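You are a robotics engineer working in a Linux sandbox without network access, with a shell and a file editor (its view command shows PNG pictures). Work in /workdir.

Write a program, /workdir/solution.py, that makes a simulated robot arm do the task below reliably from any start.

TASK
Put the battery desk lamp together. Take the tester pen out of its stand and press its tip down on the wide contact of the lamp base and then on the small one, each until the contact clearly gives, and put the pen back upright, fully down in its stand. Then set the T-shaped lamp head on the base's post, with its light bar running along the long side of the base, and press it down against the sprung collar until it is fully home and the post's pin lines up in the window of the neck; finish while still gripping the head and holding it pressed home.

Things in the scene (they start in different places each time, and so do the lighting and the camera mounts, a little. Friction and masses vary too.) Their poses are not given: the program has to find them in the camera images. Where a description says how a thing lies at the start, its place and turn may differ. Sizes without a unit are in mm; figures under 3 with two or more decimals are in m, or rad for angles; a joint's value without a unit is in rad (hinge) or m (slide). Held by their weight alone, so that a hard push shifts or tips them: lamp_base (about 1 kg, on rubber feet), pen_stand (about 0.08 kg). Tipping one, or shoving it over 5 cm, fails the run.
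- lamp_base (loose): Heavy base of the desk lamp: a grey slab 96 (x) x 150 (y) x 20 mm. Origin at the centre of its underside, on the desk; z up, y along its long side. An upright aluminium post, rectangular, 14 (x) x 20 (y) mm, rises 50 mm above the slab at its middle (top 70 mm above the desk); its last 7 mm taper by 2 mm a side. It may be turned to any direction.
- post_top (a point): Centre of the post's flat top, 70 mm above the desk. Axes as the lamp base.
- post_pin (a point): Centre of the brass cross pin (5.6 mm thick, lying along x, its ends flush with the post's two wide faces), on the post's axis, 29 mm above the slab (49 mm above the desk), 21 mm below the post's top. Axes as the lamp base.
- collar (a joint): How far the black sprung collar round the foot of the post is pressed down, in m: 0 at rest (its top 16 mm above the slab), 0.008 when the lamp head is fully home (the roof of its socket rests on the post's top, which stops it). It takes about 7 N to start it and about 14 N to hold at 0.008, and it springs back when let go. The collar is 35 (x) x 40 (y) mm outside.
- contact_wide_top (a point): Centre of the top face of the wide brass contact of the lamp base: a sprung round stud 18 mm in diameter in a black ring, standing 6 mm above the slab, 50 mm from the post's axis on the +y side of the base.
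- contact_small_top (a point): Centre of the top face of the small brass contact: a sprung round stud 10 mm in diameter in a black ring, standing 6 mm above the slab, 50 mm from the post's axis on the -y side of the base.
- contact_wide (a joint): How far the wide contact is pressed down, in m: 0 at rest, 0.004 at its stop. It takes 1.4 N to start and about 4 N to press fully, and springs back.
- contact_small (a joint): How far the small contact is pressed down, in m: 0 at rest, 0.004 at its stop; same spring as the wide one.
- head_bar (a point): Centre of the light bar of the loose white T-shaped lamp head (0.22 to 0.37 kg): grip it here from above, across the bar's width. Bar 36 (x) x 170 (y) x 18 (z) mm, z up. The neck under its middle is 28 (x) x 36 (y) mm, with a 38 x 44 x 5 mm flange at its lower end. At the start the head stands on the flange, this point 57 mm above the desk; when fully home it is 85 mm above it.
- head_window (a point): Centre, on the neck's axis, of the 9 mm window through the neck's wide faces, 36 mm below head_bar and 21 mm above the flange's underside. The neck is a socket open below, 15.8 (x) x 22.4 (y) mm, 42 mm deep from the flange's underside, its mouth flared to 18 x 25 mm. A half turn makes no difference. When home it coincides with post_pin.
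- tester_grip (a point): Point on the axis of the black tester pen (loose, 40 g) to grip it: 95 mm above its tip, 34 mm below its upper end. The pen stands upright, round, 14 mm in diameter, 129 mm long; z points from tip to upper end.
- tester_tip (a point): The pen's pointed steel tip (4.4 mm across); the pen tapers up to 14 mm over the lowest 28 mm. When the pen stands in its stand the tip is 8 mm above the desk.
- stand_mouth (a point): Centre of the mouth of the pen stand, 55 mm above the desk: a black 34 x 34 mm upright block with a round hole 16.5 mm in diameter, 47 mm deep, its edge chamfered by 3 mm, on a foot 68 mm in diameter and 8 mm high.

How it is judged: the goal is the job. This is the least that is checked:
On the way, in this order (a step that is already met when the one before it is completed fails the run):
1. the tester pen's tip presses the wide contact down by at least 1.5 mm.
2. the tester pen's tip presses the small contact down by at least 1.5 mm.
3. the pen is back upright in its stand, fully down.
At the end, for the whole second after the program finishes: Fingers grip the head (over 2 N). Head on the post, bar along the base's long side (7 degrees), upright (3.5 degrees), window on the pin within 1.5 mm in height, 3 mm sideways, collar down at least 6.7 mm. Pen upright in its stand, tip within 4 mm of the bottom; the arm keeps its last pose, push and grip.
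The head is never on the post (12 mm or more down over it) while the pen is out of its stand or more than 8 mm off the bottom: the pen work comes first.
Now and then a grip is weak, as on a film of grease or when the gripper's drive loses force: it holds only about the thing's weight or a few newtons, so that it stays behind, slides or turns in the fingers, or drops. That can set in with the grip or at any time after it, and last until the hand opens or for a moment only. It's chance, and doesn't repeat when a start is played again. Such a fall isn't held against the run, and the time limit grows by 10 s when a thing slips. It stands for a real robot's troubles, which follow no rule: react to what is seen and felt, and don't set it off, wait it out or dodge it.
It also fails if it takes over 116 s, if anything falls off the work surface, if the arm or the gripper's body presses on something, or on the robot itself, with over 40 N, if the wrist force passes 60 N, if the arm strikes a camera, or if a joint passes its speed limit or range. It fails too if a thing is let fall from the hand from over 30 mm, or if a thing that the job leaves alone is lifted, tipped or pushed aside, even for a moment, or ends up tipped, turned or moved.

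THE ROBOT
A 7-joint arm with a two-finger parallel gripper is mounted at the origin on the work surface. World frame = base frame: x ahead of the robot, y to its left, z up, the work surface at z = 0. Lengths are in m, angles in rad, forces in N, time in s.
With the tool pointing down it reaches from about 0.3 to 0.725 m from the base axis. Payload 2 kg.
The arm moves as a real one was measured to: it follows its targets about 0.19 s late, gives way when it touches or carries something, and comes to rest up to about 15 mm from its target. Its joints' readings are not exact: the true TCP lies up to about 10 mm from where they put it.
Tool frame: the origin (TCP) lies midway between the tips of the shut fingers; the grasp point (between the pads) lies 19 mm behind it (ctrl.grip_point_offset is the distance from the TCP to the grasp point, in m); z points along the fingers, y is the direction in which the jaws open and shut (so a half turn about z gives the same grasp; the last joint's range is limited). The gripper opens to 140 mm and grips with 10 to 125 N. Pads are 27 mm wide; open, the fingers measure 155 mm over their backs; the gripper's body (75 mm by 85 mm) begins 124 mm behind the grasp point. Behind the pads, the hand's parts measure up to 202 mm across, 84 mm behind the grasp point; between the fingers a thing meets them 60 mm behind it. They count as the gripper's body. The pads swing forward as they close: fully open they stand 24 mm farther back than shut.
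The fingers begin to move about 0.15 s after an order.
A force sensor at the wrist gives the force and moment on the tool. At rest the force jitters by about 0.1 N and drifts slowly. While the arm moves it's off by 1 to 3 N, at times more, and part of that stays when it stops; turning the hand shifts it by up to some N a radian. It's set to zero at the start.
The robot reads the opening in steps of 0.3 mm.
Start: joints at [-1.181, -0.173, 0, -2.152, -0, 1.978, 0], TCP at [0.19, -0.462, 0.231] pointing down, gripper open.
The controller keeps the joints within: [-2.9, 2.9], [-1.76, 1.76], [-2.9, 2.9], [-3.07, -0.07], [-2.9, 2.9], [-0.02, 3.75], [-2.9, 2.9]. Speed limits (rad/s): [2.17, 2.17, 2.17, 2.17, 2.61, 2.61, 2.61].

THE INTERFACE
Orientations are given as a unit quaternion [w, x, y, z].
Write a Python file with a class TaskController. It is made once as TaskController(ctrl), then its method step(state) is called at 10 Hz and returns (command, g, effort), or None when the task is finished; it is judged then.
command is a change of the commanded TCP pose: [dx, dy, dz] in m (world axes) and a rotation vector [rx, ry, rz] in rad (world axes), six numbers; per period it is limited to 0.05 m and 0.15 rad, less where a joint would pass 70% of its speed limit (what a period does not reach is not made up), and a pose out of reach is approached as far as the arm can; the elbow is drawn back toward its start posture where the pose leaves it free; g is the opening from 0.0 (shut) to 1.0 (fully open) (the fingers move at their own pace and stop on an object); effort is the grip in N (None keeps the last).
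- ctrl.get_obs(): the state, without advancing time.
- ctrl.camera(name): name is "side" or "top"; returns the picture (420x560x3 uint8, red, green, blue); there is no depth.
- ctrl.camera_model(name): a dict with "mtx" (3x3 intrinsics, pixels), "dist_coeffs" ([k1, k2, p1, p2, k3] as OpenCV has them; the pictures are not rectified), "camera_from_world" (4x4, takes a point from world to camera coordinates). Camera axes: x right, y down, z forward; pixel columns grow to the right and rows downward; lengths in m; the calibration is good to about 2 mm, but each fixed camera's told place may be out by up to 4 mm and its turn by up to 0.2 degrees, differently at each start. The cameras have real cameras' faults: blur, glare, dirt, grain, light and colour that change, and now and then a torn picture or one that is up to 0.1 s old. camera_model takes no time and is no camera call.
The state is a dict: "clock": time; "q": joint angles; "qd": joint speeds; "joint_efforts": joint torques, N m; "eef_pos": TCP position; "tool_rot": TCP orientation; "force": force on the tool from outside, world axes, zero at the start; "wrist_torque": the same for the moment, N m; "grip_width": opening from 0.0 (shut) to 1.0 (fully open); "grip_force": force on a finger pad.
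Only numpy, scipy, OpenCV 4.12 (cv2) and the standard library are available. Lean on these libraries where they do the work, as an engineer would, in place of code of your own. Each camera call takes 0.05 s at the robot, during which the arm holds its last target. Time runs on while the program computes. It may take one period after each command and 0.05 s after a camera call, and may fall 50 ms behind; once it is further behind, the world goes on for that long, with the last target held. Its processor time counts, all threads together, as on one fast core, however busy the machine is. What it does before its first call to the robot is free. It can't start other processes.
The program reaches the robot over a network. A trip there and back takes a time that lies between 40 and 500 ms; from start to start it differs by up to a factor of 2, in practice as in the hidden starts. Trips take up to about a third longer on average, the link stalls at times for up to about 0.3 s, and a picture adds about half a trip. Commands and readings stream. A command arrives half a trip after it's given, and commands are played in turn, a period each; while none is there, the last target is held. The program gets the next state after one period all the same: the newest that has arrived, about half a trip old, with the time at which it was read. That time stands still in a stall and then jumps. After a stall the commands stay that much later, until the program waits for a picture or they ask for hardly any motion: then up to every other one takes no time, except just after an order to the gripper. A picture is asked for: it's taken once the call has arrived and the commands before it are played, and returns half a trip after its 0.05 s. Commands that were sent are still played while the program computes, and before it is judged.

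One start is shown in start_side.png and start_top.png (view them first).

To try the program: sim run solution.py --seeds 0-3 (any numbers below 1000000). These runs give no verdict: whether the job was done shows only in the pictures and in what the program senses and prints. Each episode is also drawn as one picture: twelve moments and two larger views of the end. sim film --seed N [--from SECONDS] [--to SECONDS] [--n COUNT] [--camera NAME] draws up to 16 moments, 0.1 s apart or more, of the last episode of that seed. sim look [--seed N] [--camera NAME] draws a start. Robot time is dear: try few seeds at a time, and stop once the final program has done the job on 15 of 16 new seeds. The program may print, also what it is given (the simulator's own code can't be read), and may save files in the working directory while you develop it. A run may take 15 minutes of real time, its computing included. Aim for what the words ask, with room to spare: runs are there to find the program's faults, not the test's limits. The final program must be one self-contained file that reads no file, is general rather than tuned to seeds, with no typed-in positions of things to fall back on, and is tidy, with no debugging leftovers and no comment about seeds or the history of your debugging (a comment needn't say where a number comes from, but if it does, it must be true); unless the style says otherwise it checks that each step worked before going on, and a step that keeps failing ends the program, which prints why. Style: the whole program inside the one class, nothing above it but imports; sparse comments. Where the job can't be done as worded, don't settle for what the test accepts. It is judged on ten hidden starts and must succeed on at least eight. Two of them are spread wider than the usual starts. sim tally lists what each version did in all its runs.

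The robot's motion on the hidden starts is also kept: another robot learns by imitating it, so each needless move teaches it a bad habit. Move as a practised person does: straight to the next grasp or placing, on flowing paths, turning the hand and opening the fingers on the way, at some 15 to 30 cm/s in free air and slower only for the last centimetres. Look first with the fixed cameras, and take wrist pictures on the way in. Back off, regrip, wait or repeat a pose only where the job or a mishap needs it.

View /workdir/start_side.png

View /workdir/start_top.png

```bash
cd /workdir; ls -la; sim --help; sim run --help; sim look --help; sim film --help; nproc; python3 -c "import cv2,scipy,numpy;print(cv2.__version__,scipy.__version__,numpy.__version__)"; pip list 2>/dev/null
```

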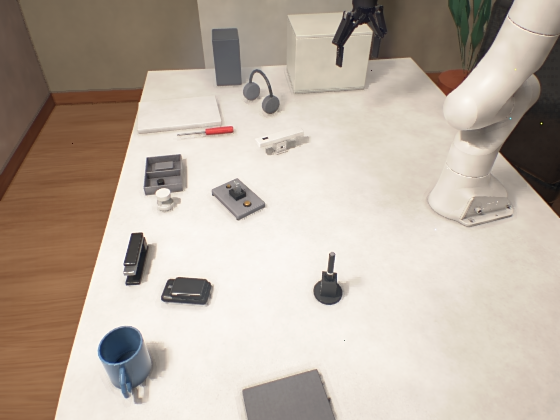

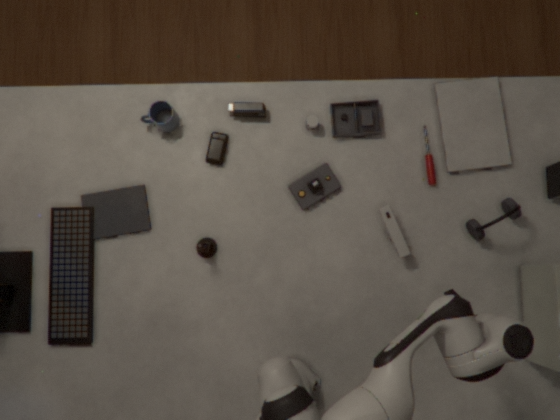

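```text
total 492
drwxr-xr-x  3 agent agent   4096 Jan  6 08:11 .
drwxr-xr-x 23 root  root    4096 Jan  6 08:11 ..
drwxr-xr-x  2 agent agent   4096 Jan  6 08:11 pics
-rw-r--r--  1 agent agent 224691 Jan  1  1970 start_side.png
-rw-r--r--  1 agent agent 263281 Jan  1  1970 start_top.png
usage: sim [-h] {run,look,film,tally} ...

positional arguments:
  {run,look,film,tally}

options:
  -h, --help            show this help message and exit
usage: sim run [-h] [--seeds SEEDS] [--film] program

positional arguments:
  program

options:
  -h, --help     show this help message and exit
  --seeds SEEDS
  --film
usage: sim look [-h] [--seed SEED] [--camera CAMERA]

options:
  -h, --help       show this help message and exit
  --seed SEED
  --camera CAMERA
usage: sim film [-h] [--seed SEED] [--from START] [--to STOP] [--n N]
                [--camera CAMERA]

options:
  -h, --help       show this help message and exit
  --seed SEED
  --from START
  --to STOP
  --n N
  --camera CAMERA
4
4.12.0 1.16.1 2.3.5
```

```bash
cd /workdir; ls pics; for s in 1 2; do sim look --seed $s; done; sim tally; ls pics
```

```text
picture: /workdir/pics/look_1.png
picture: /workdir/pics/look_2.png
no runs yet
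look_1.png
look_2.png
```

View /workdir/pics/look_1.png

View /workdir/pics/look_2.png

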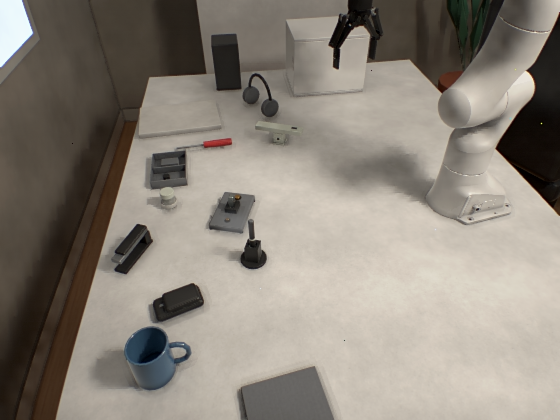

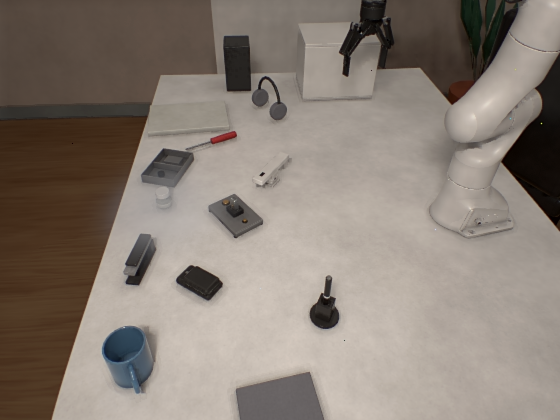

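```bash
cd /workdir; mkdir -p data dev; cat > dev/cap.py <<'E'
import numpy as np, pickle, time, os
class TaskController:
    def __init__(s, ctrl):
        s.c=ctrl
    def step(s, st):
        d={'st':st,'im':{'top':[],'side':[]},'cm':{n:s.c.camera_model(n) for n in('top','side')}}
        ts=[st['clock']]
        for i in range(3):
            for n in('top','side'):
                d['im'][n].append(s.c.camera(n)); ts.append(s.c.get_obs()['clock'])
        k=len([f for f in os.listdir('/workdir/data') if f.startswith('cap')])
        tag='%d'%(int(d['im']['top'][0].sum())%1000000)
        pickle.dump(d,open('/workdir/data/cap_%s.pkl'%tag,'wb'))
        print(tag,ts); print(st, d['cm'], s.c.grip_point_offset, [a for a in dir(s.c) if a[0]!='_'])
        return None
E
time sim run dev/cap.py --seeds 0-3; ls data pics
```

```text
seed 0: ran (3.74 s)
  peaks (forces smoothed over 0.04 s; joint_speed as a share of its limit): {'wrist_N': 0.05, 'joint_speed': 0.0}
  printed:
    853909 [0.0, 0.3, 0.7083, 1.1083, 1.525, 1.9333, 2.3167]
    {'clock': 0.0, 'q': array([-1.18100375e+00, -1.72566424e-01,  6.96536459e-06, -2.15170564e+00,
            1.17717986e-08,  1.97836909e+00,  6.79775931e-06]), 'qd': array([-0.00204053, -0.00084418, -0.00187321,  0.00018288,  0.00110919,
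            0.00340161,  0.00014496]), 'joint_efforts': array([-4.73264666e-03, -2.56706706e+01, -1.98776405e-01,  2.39385294e+01,
            6.39871430e-01,  2.55876914e+00,  8.50537504e-03]), 'eef_pos': array([ 0.18997515, -0.46242894,  0.23077374]), 'tool_rot': array([-2.13900797e-04,  8.30661305e-01, -5.56777916e-01, -3.20189327e-04]), 'force': array([0., 0., 0.]), 'wrist_torque': array([-0.00142898, -0.00092432, -0.00214941]), 'grip_force': 0.0, 'grip_width': 1.0006071428571426} {'top': {'mtx': array([[529.43333333,   0.        , 294.2       ],
           [  0.        , 529.43333333, 221.98333333],
           [  0.        ,   0.        ,   1.        ]]), 'dist_coeffs': array([-0.0024,  0.    ,  0.    ,  0.    ,  0.    ]), 'camera_from_world': array([[-5.91390421e-03, -9.99982095e-01,  9.14533102e-04,
            -3.54315930e-02],
           [-9.92860899e-01,  5.76283116e-03, -1.19138682e-01,
             5.18542422e-01],
           [ 1.19131278e-01, -1.61257891e-03, -9.92877202e-01,
             1.67947148e+00],
           [ 0.00000000e+00,  0.00000000e+00,  0.00000000e+00,
             1.00000000e+00]])}, 'side': {'mtx': array([[414.6625,   0.    , 275.825 ],
           [  0.    , 414.6625, 189.2   ],
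           [  0.    ,   0.    ,   1.    ]]), 'dist_coeffs': array([ 0.16, -0.22,  0.  ,  0.  ,  0.  ]), 'camera_from_world': array([[-0.99579045,  0.09037618,  0.01528164,  0.5140131 ],
           [ 0.04394793,  0.61707958, -0.78567256,  0.06915799],
           [-0.08043607, -0.78169363, -0.6184538 ,  1.20851793],
           [ 0.        ,  0.        ,  0.        ,  1.        ]])}} 0.0188 ['IKError', 'camera', 'camera_model', 'get_obs', 'grip_point_offset']
seed 1: ran (3.12 s)
  peaks (forces smoothed over 0.04 s; joint_speed as a share of its limit): {'wrist_N': 0.05, 'joint_speed': 0.0}
  printed:
    25273 [0.0, 0.2167, 0.5083, 0.825, 1.125, 1.4333, 1.7333]
    {'clock': 0.0, 'q': array([-1.18099944e+00, -1.72562472e-01,  9.50481559e-07, -2.15170994e+00,
            1.23014561e-06,  1.97838050e+00, -1.72723035e-06]), 'qd': array([-1.74666410e-03, -9.78711435e-05,  1.96081455e-03,  1.92136950e-03,
            1.36144967e-03,  1.87622655e-03,  7.20689021e-04]), 'joint_efforts': array([-4.03486648e-03, -2.56654785e+01, -1.96280351e-01,  2.39447100e+01,
            6.44496529e-01,  2.56076329e+00,  8.42407998e-03]), 'eef_pos': array([ 0.1899755 , -0.4624307 ,  0.23077074]), 'tool_rot': array([-2.13915520e-04,  8.30663096e-01, -5.56775246e-01, -3.18275946e-04]), 'force': array([0., 0., 0.]), 'wrist_torque': array([ 0.00212106, -0.00485289,  0.00143578]), 'grip_force': 0.0, 'grip_width': 1.0006071428571426} {'top': {'mtx': array([[529.43333333,   0.        , 294.2       ],
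           [  0.        , 529.43333333, 221.98333333],
           [  0.        ,   0.        ,   1.        ]]), 'dist_coeffs': array([-0.0024,  0.    ,  0.    ,  0.    ,  0.    ]), 'camera_from_world': array([[-2.01156471e-02, -9.99792135e-01, -3.32377178e-03,
            -1.40397929e-02],
           [-9.91949972e-01,  2.03733579e-02, -1.24980713e-01,
             5.16599394e-01],
           [ 1.25022450e-01,  7.82947411e-04, -9.92153604e-01,
             1.70079400e+00],
           [ 0.00000000e+00,  0.00000000e+00,  0.00000000e+00,
             1.00000000e+00]])}, 'side': {'mtx': array([[414.6625,   0.    , 275.825 ],
           [  0.    , 414.6625, 189.2   ],
           [  0.    ,   0.    ,   1.    ]]), 'dist_coeffs': array([ 0.16, -0.22,  0.  ,  0.  ,  0.  ]), 'camera_from_world': array([[-0.99256549,  0.12037211, -0.01800841,  0.51084416],
           [ 0.08922937,  0.61903382, -0.78027896,  0.03787035],
           [-0.08277601, -0.77608484, -0.62517233,  1.23057612],
           [ 0.        ,  0.        ,  0.        ,  1.        ]])}} 0.0188 ['IKError', 'camera', 'camera_model', 'get_obs', 'grip_point_offset']
seed 2: ran (2.83 s)
  peaks (forces smoothed over 0.04 s; joint_speed as a share of its limit): {'wrist_N': 0.05, 'joint_speed': 0.0}
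  printed:
    768534 [0.0, 0.1833, 0.4333, 0.6917, 0.95, 1.2083, 1.4583]
    {'clock': 0.0, 'q': array([-1.18099363e+00, -1.72562324e-01,  3.72443846e-06, -2.15170605e+00,
           -3.46231152e-06,  1.97838396e+00,  1.14713623e-06]), 'qd': array([ 1.22176372e-03,  7.03926171e-04,  9.95389655e-04, -1.28216066e-03,
            1.11337375e-03,  8.50847047e-04,  9.94967441e-05]), 'joint_efforts': array([-4.82631499e-03, -2.56702443e+01, -2.04040425e-01,  2.39384727e+01,
            6.41293874e-01,  2.55912152e+00,  2.88924686e-03]), 'eef_pos': array([ 0.18997924, -0.46243226,  0.23077281]), 'tool_rot': array([-2.09921543e-04,  8.30665192e-01, -5.56772121e-01, -3.16617017e-04]), 'force': array([0., 0., 0.]), 'wrist_torque': array([ 0.00053418,  0.00278686, -0.00151783]), 'grip_force': 0.0, 'grip_width': 1.0006071428571426} {'top': {'mtx': array([[529.43333333,   0.        , 294.2       ],
           [  0.        , 529.43333333, 221.98333333],
           [  0.        ,   0.        ,   1.        ]]), 'dist_coeffs': array([-0.0024,  0.    ,  0.    ,  0.    ,  0.    ]), 'camera_from_world': array([[ 0.01486731, -0.99970214,  0.01935424, -0.04654367],
           [-0.99236285, -0.01712316, -0.12215881,  0.52109281],
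           [ 0.12245383, -0.01739026, -0.99232184,  1.70356545],
           [ 0.        ,  0.        ,  0.        ,  1.        ]])}, 'side': {'mtx': array([[414.6625,   0.    , 275.825 ],
           [  0.    , 414.6625, 189.2   ],
           [  0.    ,   0.    ,   1.    ]]), 'dist_coeffs': array([ 0.16, -0.22,  0.  ,  0.  ,  0.  ]), 'camera_from_world': array([[-0.99694682,  0.07799791,  0.00365577,  0.5283051 ],
           [ 0.04627464,  0.62788389, -0.77693017,  0.06860609],
           [-0.06289433, -0.77438889, -0.62957617,  1.23591591],
           [ 0.        ,  0.        ,  0.        ,  1.        ]])}} 0.0188 ['IKError', 'camera', 'camera_model', 'get_obs', 'grip_point_offset']
seed 3: ran (3.11 s)
  peaks (forces smoothed over 0.04 s; joint_speed as a share of its limit): {'wrist_N': 0.05, 'joint_speed': 0.0}
  printed:
    615760 [0.0, 0.2083, 0.5167, 0.8167, 1.1167, 1.4167, 1.725]
    {'clock': 0.0, 'q': array([-1.18099782e+00, -1.72563100e-01, -5.83375502e-07, -2.15170654e+00,
            7.03500655e-06,  1.97837823e+00,  2.50715265e-06]), 'qd': array([ 0.00017279,  0.00110054, -0.00060549, -0.00081427,  0.00013977,
           -0.00087189, -0.00016257]), 'joint_efforts': array([ 4.45067866e-04, -2.56680270e+01, -2.01329663e-01,  2.39337310e+01,
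            6.41158888e-01,  2.56213518e+00,  9.50770332e-03]), 'eef_pos': array([ 0.18997739, -0.4624307 ,  0.23077246]), 'tool_rot': array([-2.15748269e-04,  8.30661307e-01, -5.56777915e-01, -3.15990128e-04]), 'force': array([0., 0., 0.]), 'wrist_torque': array([-0.00141166, -0.00196246, -0.00300094]), 'grip_force': 0.0, 'grip_width': 1.0006071428571426} {'top': {'mtx': array([[529.43333333,   0.        , 294.2       ],
           [  0.        , 529.43333333, 221.98333333],
           [  0.        ,   0.        ,   1.        ]]), 'dist_coeffs': array([-0.0024,  0.    ,  0.    ,  0.    ,  0.    ]), 'camera_from_world': array([[ 0.02324404, -0.99971836, -0.00478624, -0.02398618],
           [-0.99458252, -0.0226389 , -0.10145486,  0.49834144],
           [ 0.10131793,  0.00711853, -0.99482863,  1.71479784],
           [ 0.        ,  0.        ,  0.        ,  1.        ]])}, 'side': {'mtx': array([[414.6625,   0.    , 275.825 ],
           [  0.    , 414.6625, 189.2   ],
           [  0.    ,   0.    ,   1.    ]]), 'dist_coeffs': array([ 0.16, -0.22,  0.  ,  0.  ,  0.  ]), 'camera_from_world': array([[-0.99595529,  0.08957455,  0.00703254,  0.49905811],
           [ 0.04797065,  0.59628608, -0.80133746,  0.08464615],
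           [-0.07597285, -0.79775893, -0.59817123,  1.21925753],
           [ 0.        ,  0.        ,  0.        ,  1.        ]])}} 0.0188 ['IKError', 'camera', 'camera_model', 'get_obs', 'grip_point_offset']
4 run
data:
cap_25273.pkl
cap_615760.pkl
cap_768534.pkl
cap_853909.pkl

pics:
look_1.png
look_2.png

real	0m9.128s
user	0m0.027s
sys	0m0.009s
```

```bash
cd /workdir; cat > dev/util.py <<'E'
import numpy as np, cv2, pickle, glob
def proj(cm,P):
    P=np.atleast_2d(P).astype(float); T=cm['camera_from_world']
    return cv2.projectPoints(P,cv2.Rodrigues(T[:3,:3])[0],T[:3,3],cm['mtx'],cm['dist_coeffs'])[0].reshape(-1,2)
def back(cm,uv,z):
    n=cv2.undistortPoints(np.array(uv,float).reshape(-1,1,2),cm['mtx'],cm['dist_coeffs']).reshape(-1,2)
    T=np.linalg.inv(cm['camera_from_world']); d=np.c_[n,np.ones(len(n))]@T[:3,:3].T
    return T[:3,3]+d*((z-T[2,3])/d[:,2])[:,None]
def crop(im,uv,r=40,k=6):
    p=cv2.getRectSubPix(im,(2*r,2*r),(round(uv[0])-.5,round(uv[1])-.5))
    return cv2.resize(p,None,fx=k,fy=k,interpolation=cv2.INTER_CUBIC)
def save(f,im): cv2.imwrite(f,np.ascontiguousarray(im[...,::-1]))
E
cat > dev/v.py <<'E'
from util import *
rows=[]
for t in ['853909','25273','768534','615760']:
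    d=pickle.load(open(f'../data/cap_{t}.pkl','rb'))
    rows.append(np.hstack([d['im']['top'][0],d['im']['side'][0]]))
    for n in d['cm']: print(n,np.linalg.inv(d['cm'][n]['camera_from_world'])[:3,3])
save('../pics/a.png',np.vstack(rows))
d=pickle.load(open(f'../data/cap_853909.pkl','rb'))
rows=[]
for n in ('top','side'):
  r=[]
  for uv,z in (((315,186),.02),((395,231),.05),((206,247),.03)):
    P=back(d['cm']['top'],uv,z);print(P)
    r.append(crop(d['im'][n][0],proj(d['cm'][n],P)[0]))
  rows.append(np.hstack(r))
save('../pics/b.png',np.vstack(rows))
E
cd dev; python3 v.py
```

View /workdir/pics/a.png

View /workdir/pics/b.png

```text
top [ 0.31455337 -0.03571095  1.72931981]
side [0.60601842 0.85556025 0.79389308]
top [ 0.2995209  -0.02589337  1.75196719]
side [0.60552932 0.87009705 0.80807107]
top [ 0.30919701 -0.0079816   1.7550421 ]
side [0.60124946 0.8727962  0.82947398]
top [ 0.32245945 -0.02490436  1.75637435]
side [0.58560951 0.87749735 0.79364526]
[[ 0.63807287 -0.10738467  0.02      ]]
[[ 0.48522246 -0.35971269  0.05      ]]
[[0.43910842 0.24549895 0.03      ]]
[[ 0.63807287 -0.10738467  0.02      ]]
[[ 0.48522246 -0.35971269  0.05      ]]
[[0.43910842 0.24549895 0.03      ]]
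```

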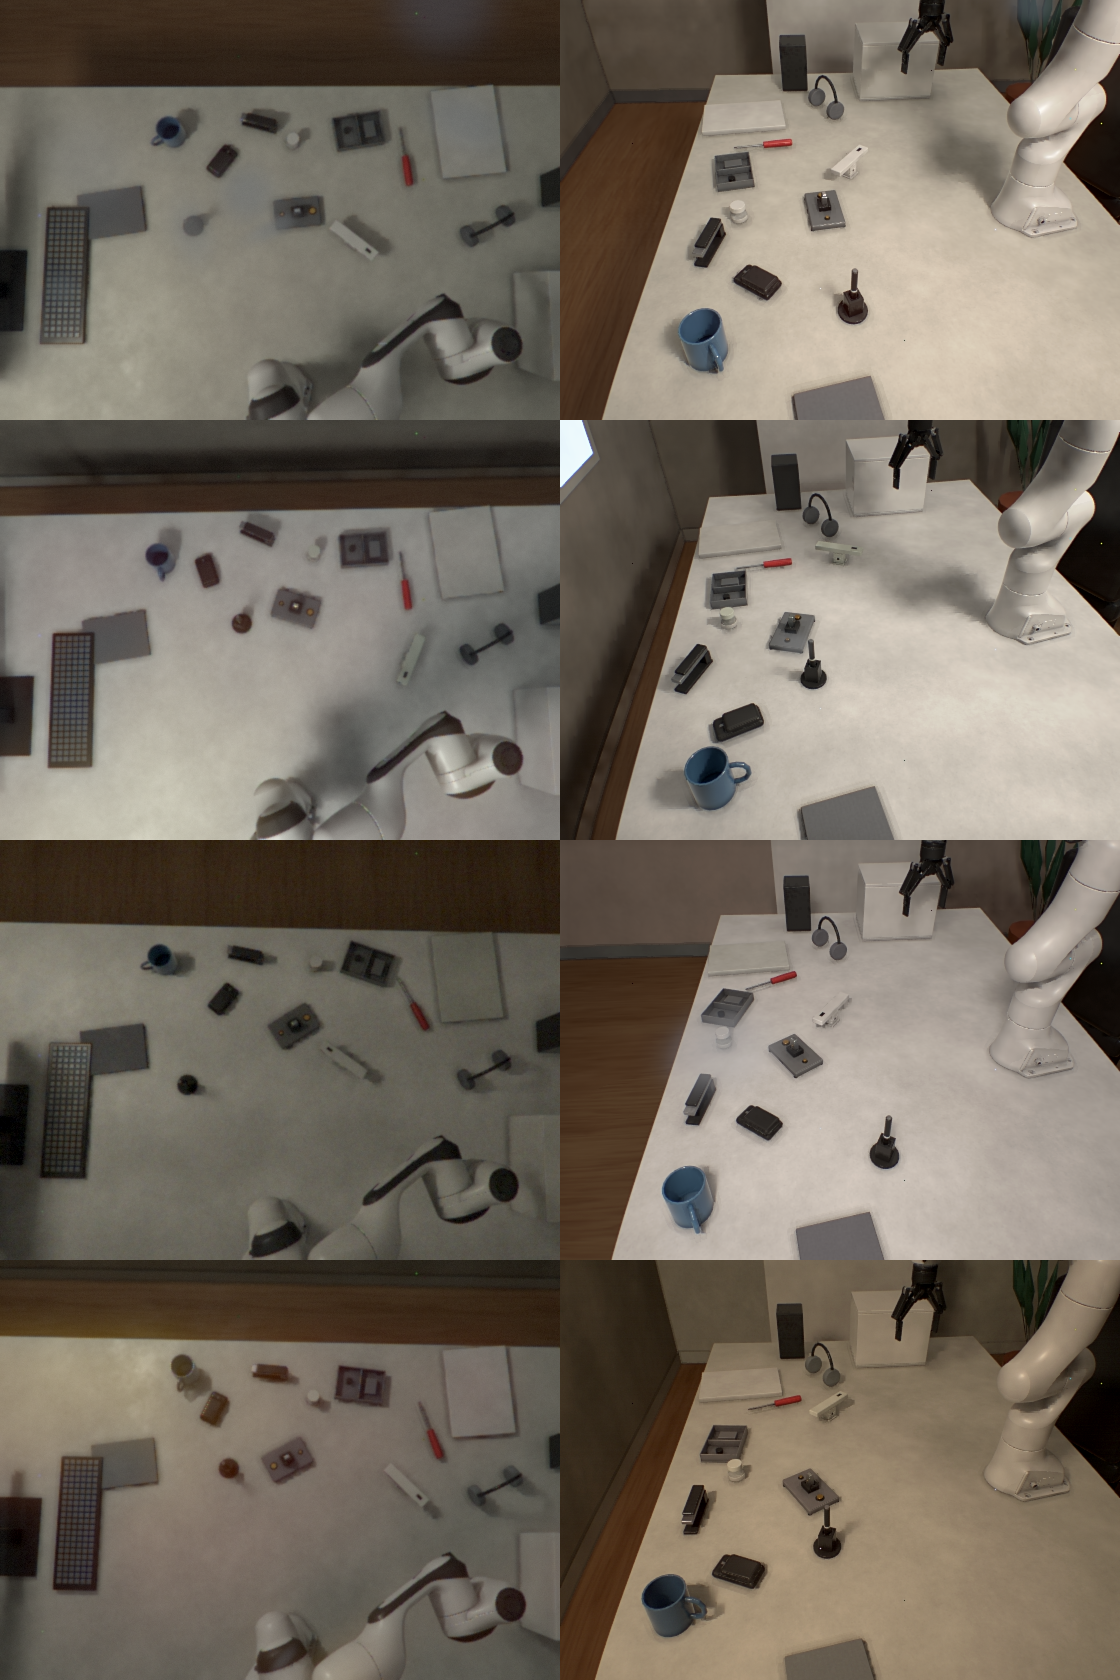

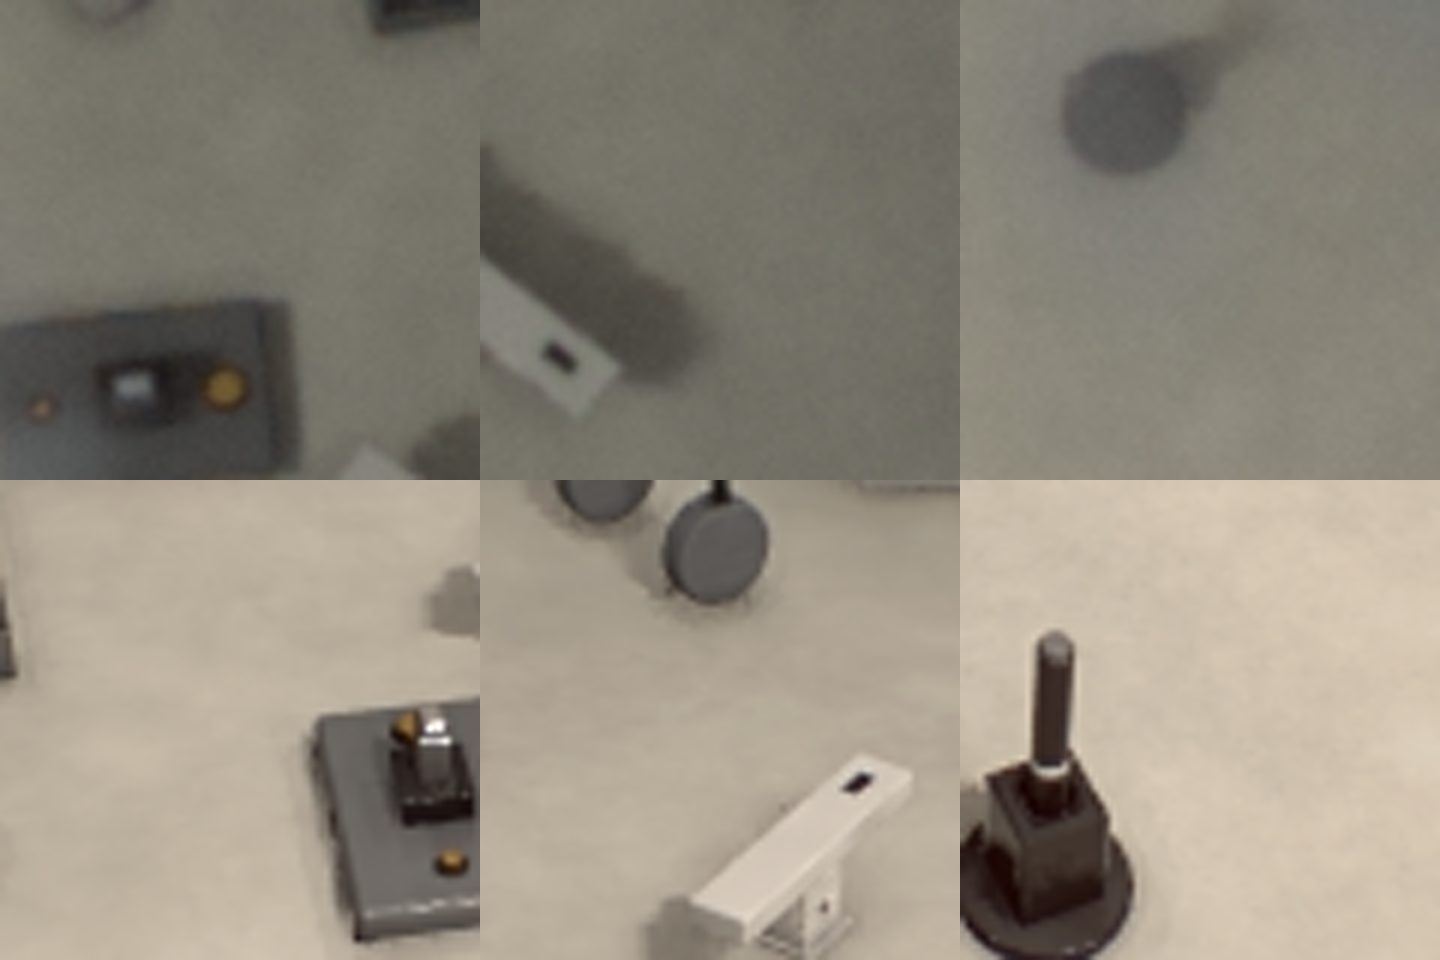

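```bash
cd /workdir/dev; cat > v.py <<'E'
from util import *
pts={'853909':[(299,212),(354,240),(193,224)],'25273':[(297,187),(411,239),(241,203)],'768534':[(295,186),(345,220),(187,244)],'615760':[(288,199),(407,226),(229,208)]}
for n in ('top','side'):
 rows=[]
 for t in pts:
  d=pickle.load(open(f'../data/cap_{t}.pkl','rb'))
  im=np.mean(d['im'][n],0).astype(np.uint8)
  r=[]
  for uv,z in zip(pts[t],(.02,.06,.02)):
    P=back(d['cm']['top'],uv,z);print(P)
    if z==.02 and len(r): P[0,2]=.05
    c=crop(im,proj(d['cm'][n],P)[0],32,7).astype(float)
    r.append(np.clip((c-c.min())/(c.max()-c.min())*255,0,255).astype(np.uint8))
  rows.append(np.hstack(r))
 save(f'../pics/{n}.png',np.vstack(rows))
E
python3 v.py
```

View /workdir/pics/top.png

View /workdir/pics/side.png

```text
[[ 0.55232688 -0.0543246   0.02      ]]
[[ 0.45635276 -0.22723712  0.06      ]]
[[0.51495564 0.29044373 0.02      ]]
[[ 0.63478797 -0.03619263  0.02      ]]
[[ 0.45006066 -0.39784927  0.06      ]]
[[0.58477151 0.15043501 0.02      ]]
[[ 0.64408425 -0.0392569   0.02      ]]
[[ 0.52766414 -0.20188499  0.06      ]]
[[0.44464831 0.31143163 0.02      ]]
[[0.57531822 0.00982548 0.02      ]]
[[ 0.49050118 -0.37566999  0.06      ]]
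[[0.54087246 0.20421157 0.02      ]]
[[ 0.55232688 -0.0543246   0.02      ]]
[[ 0.45635276 -0.22723712  0.06      ]]
[[0.51495564 0.29044373 0.02      ]]
[[ 0.63478797 -0.03619263  0.02      ]]
[[ 0.45006066 -0.39784927  0.06      ]]
[[0.58477151 0.15043501 0.02      ]]
[[ 0.64408425 -0.0392569   0.02      ]]
[[ 0.52766414 -0.20188499  0.06      ]]
[[0.44464831 0.31143163 0.02      ]]
[[0.57531822 0.00982548 0.02      ]]
[[ 0.49050118 -0.37566999  0.06      ]]
[[0.54087246 0.20421157 0.02      ]]
```

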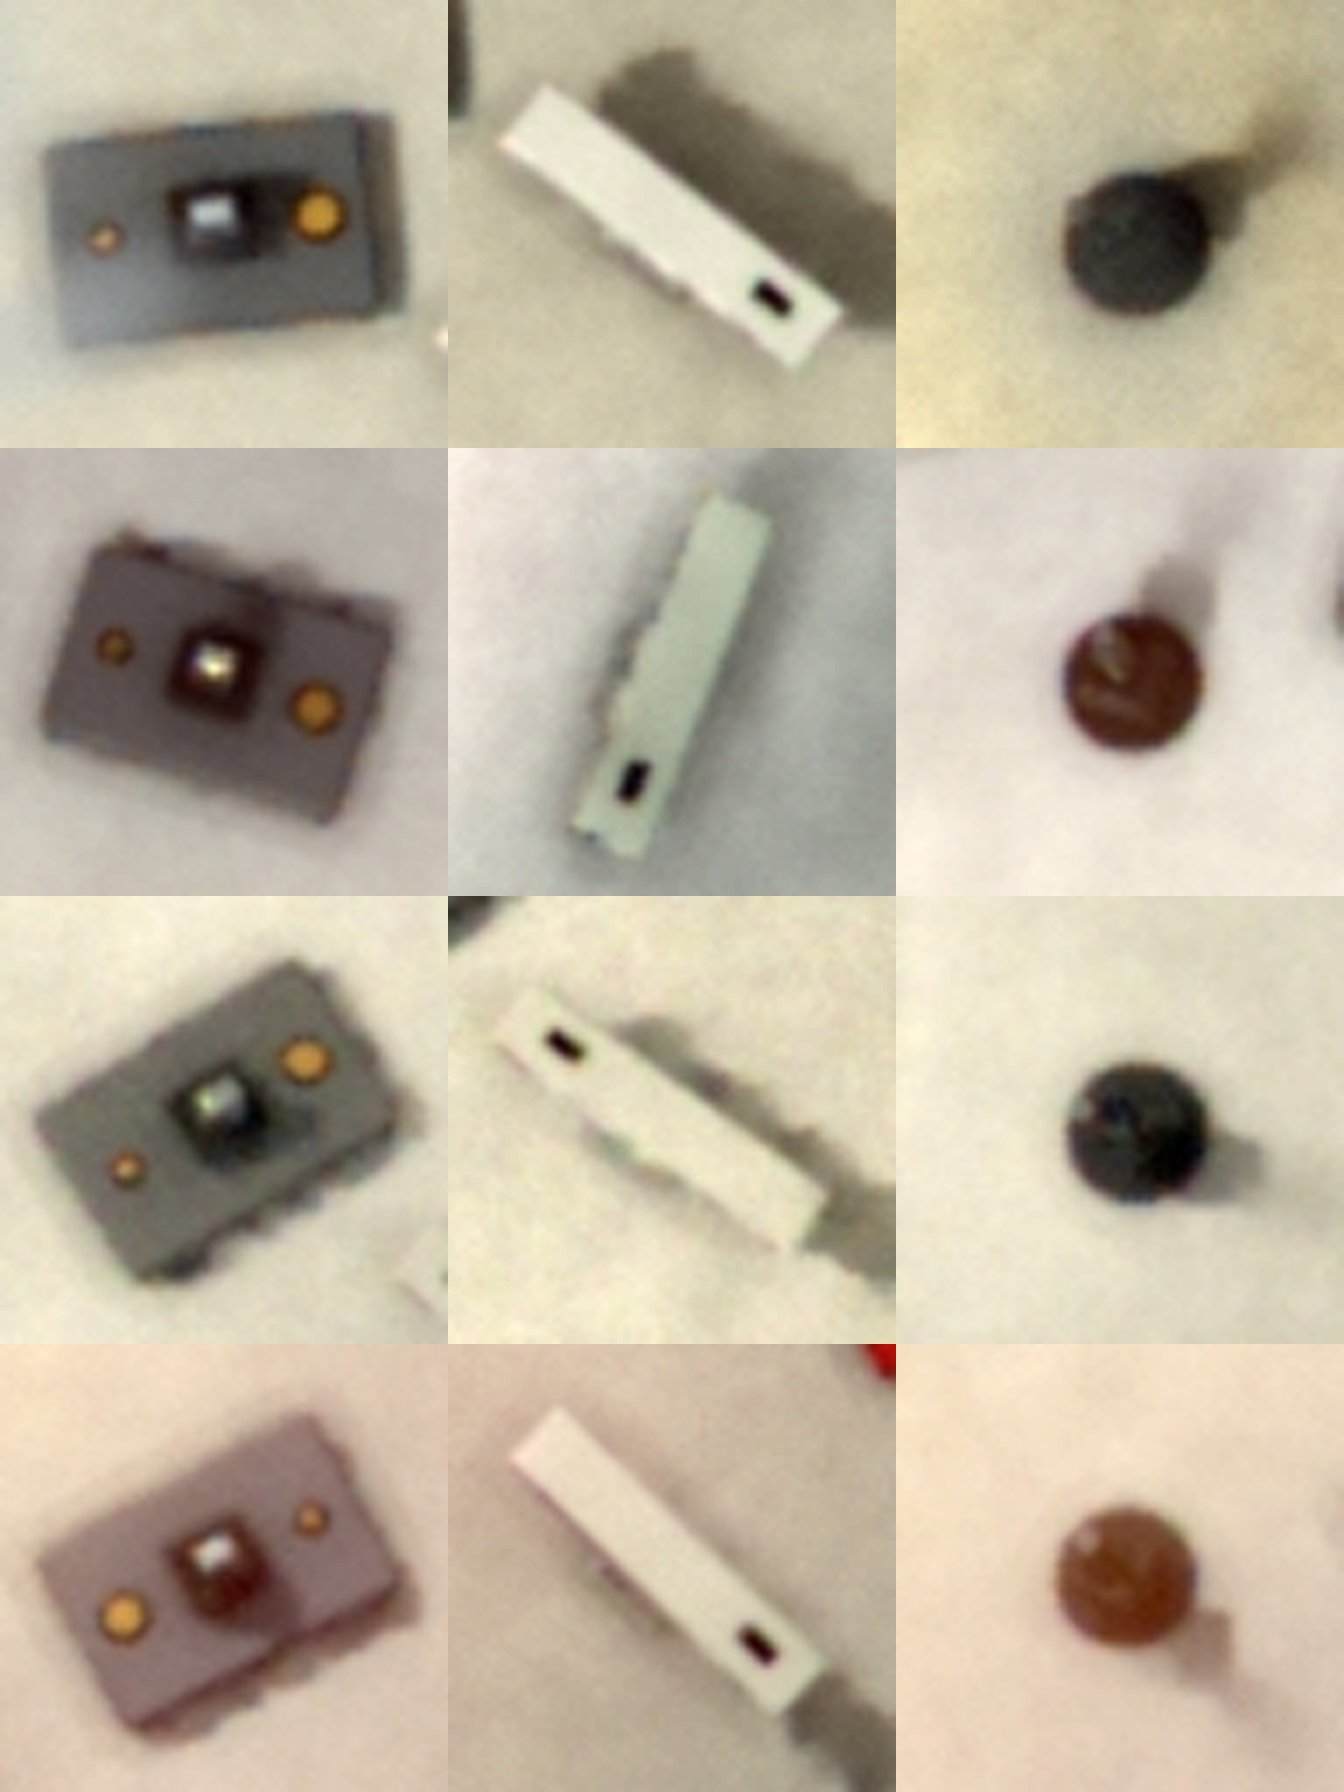

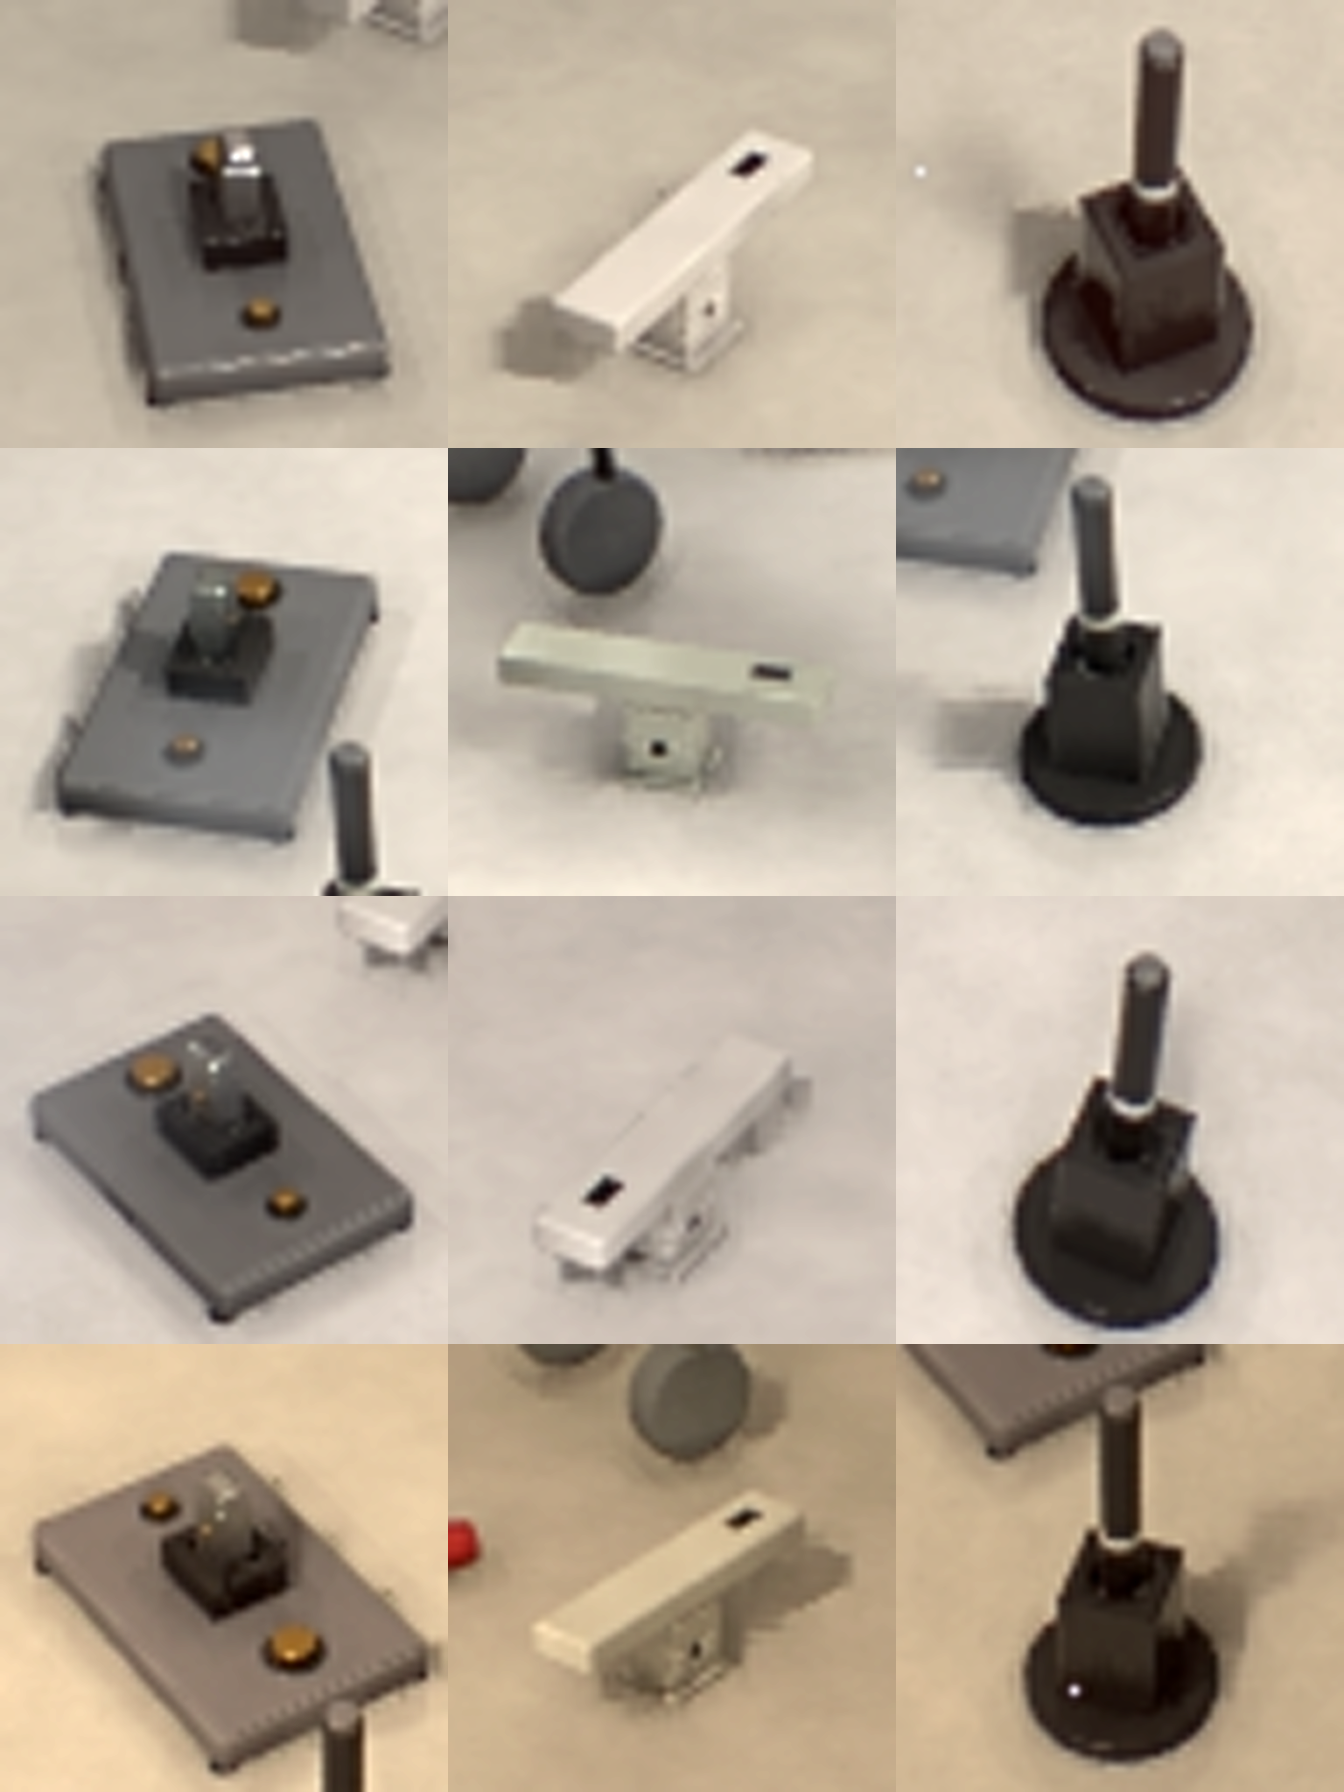

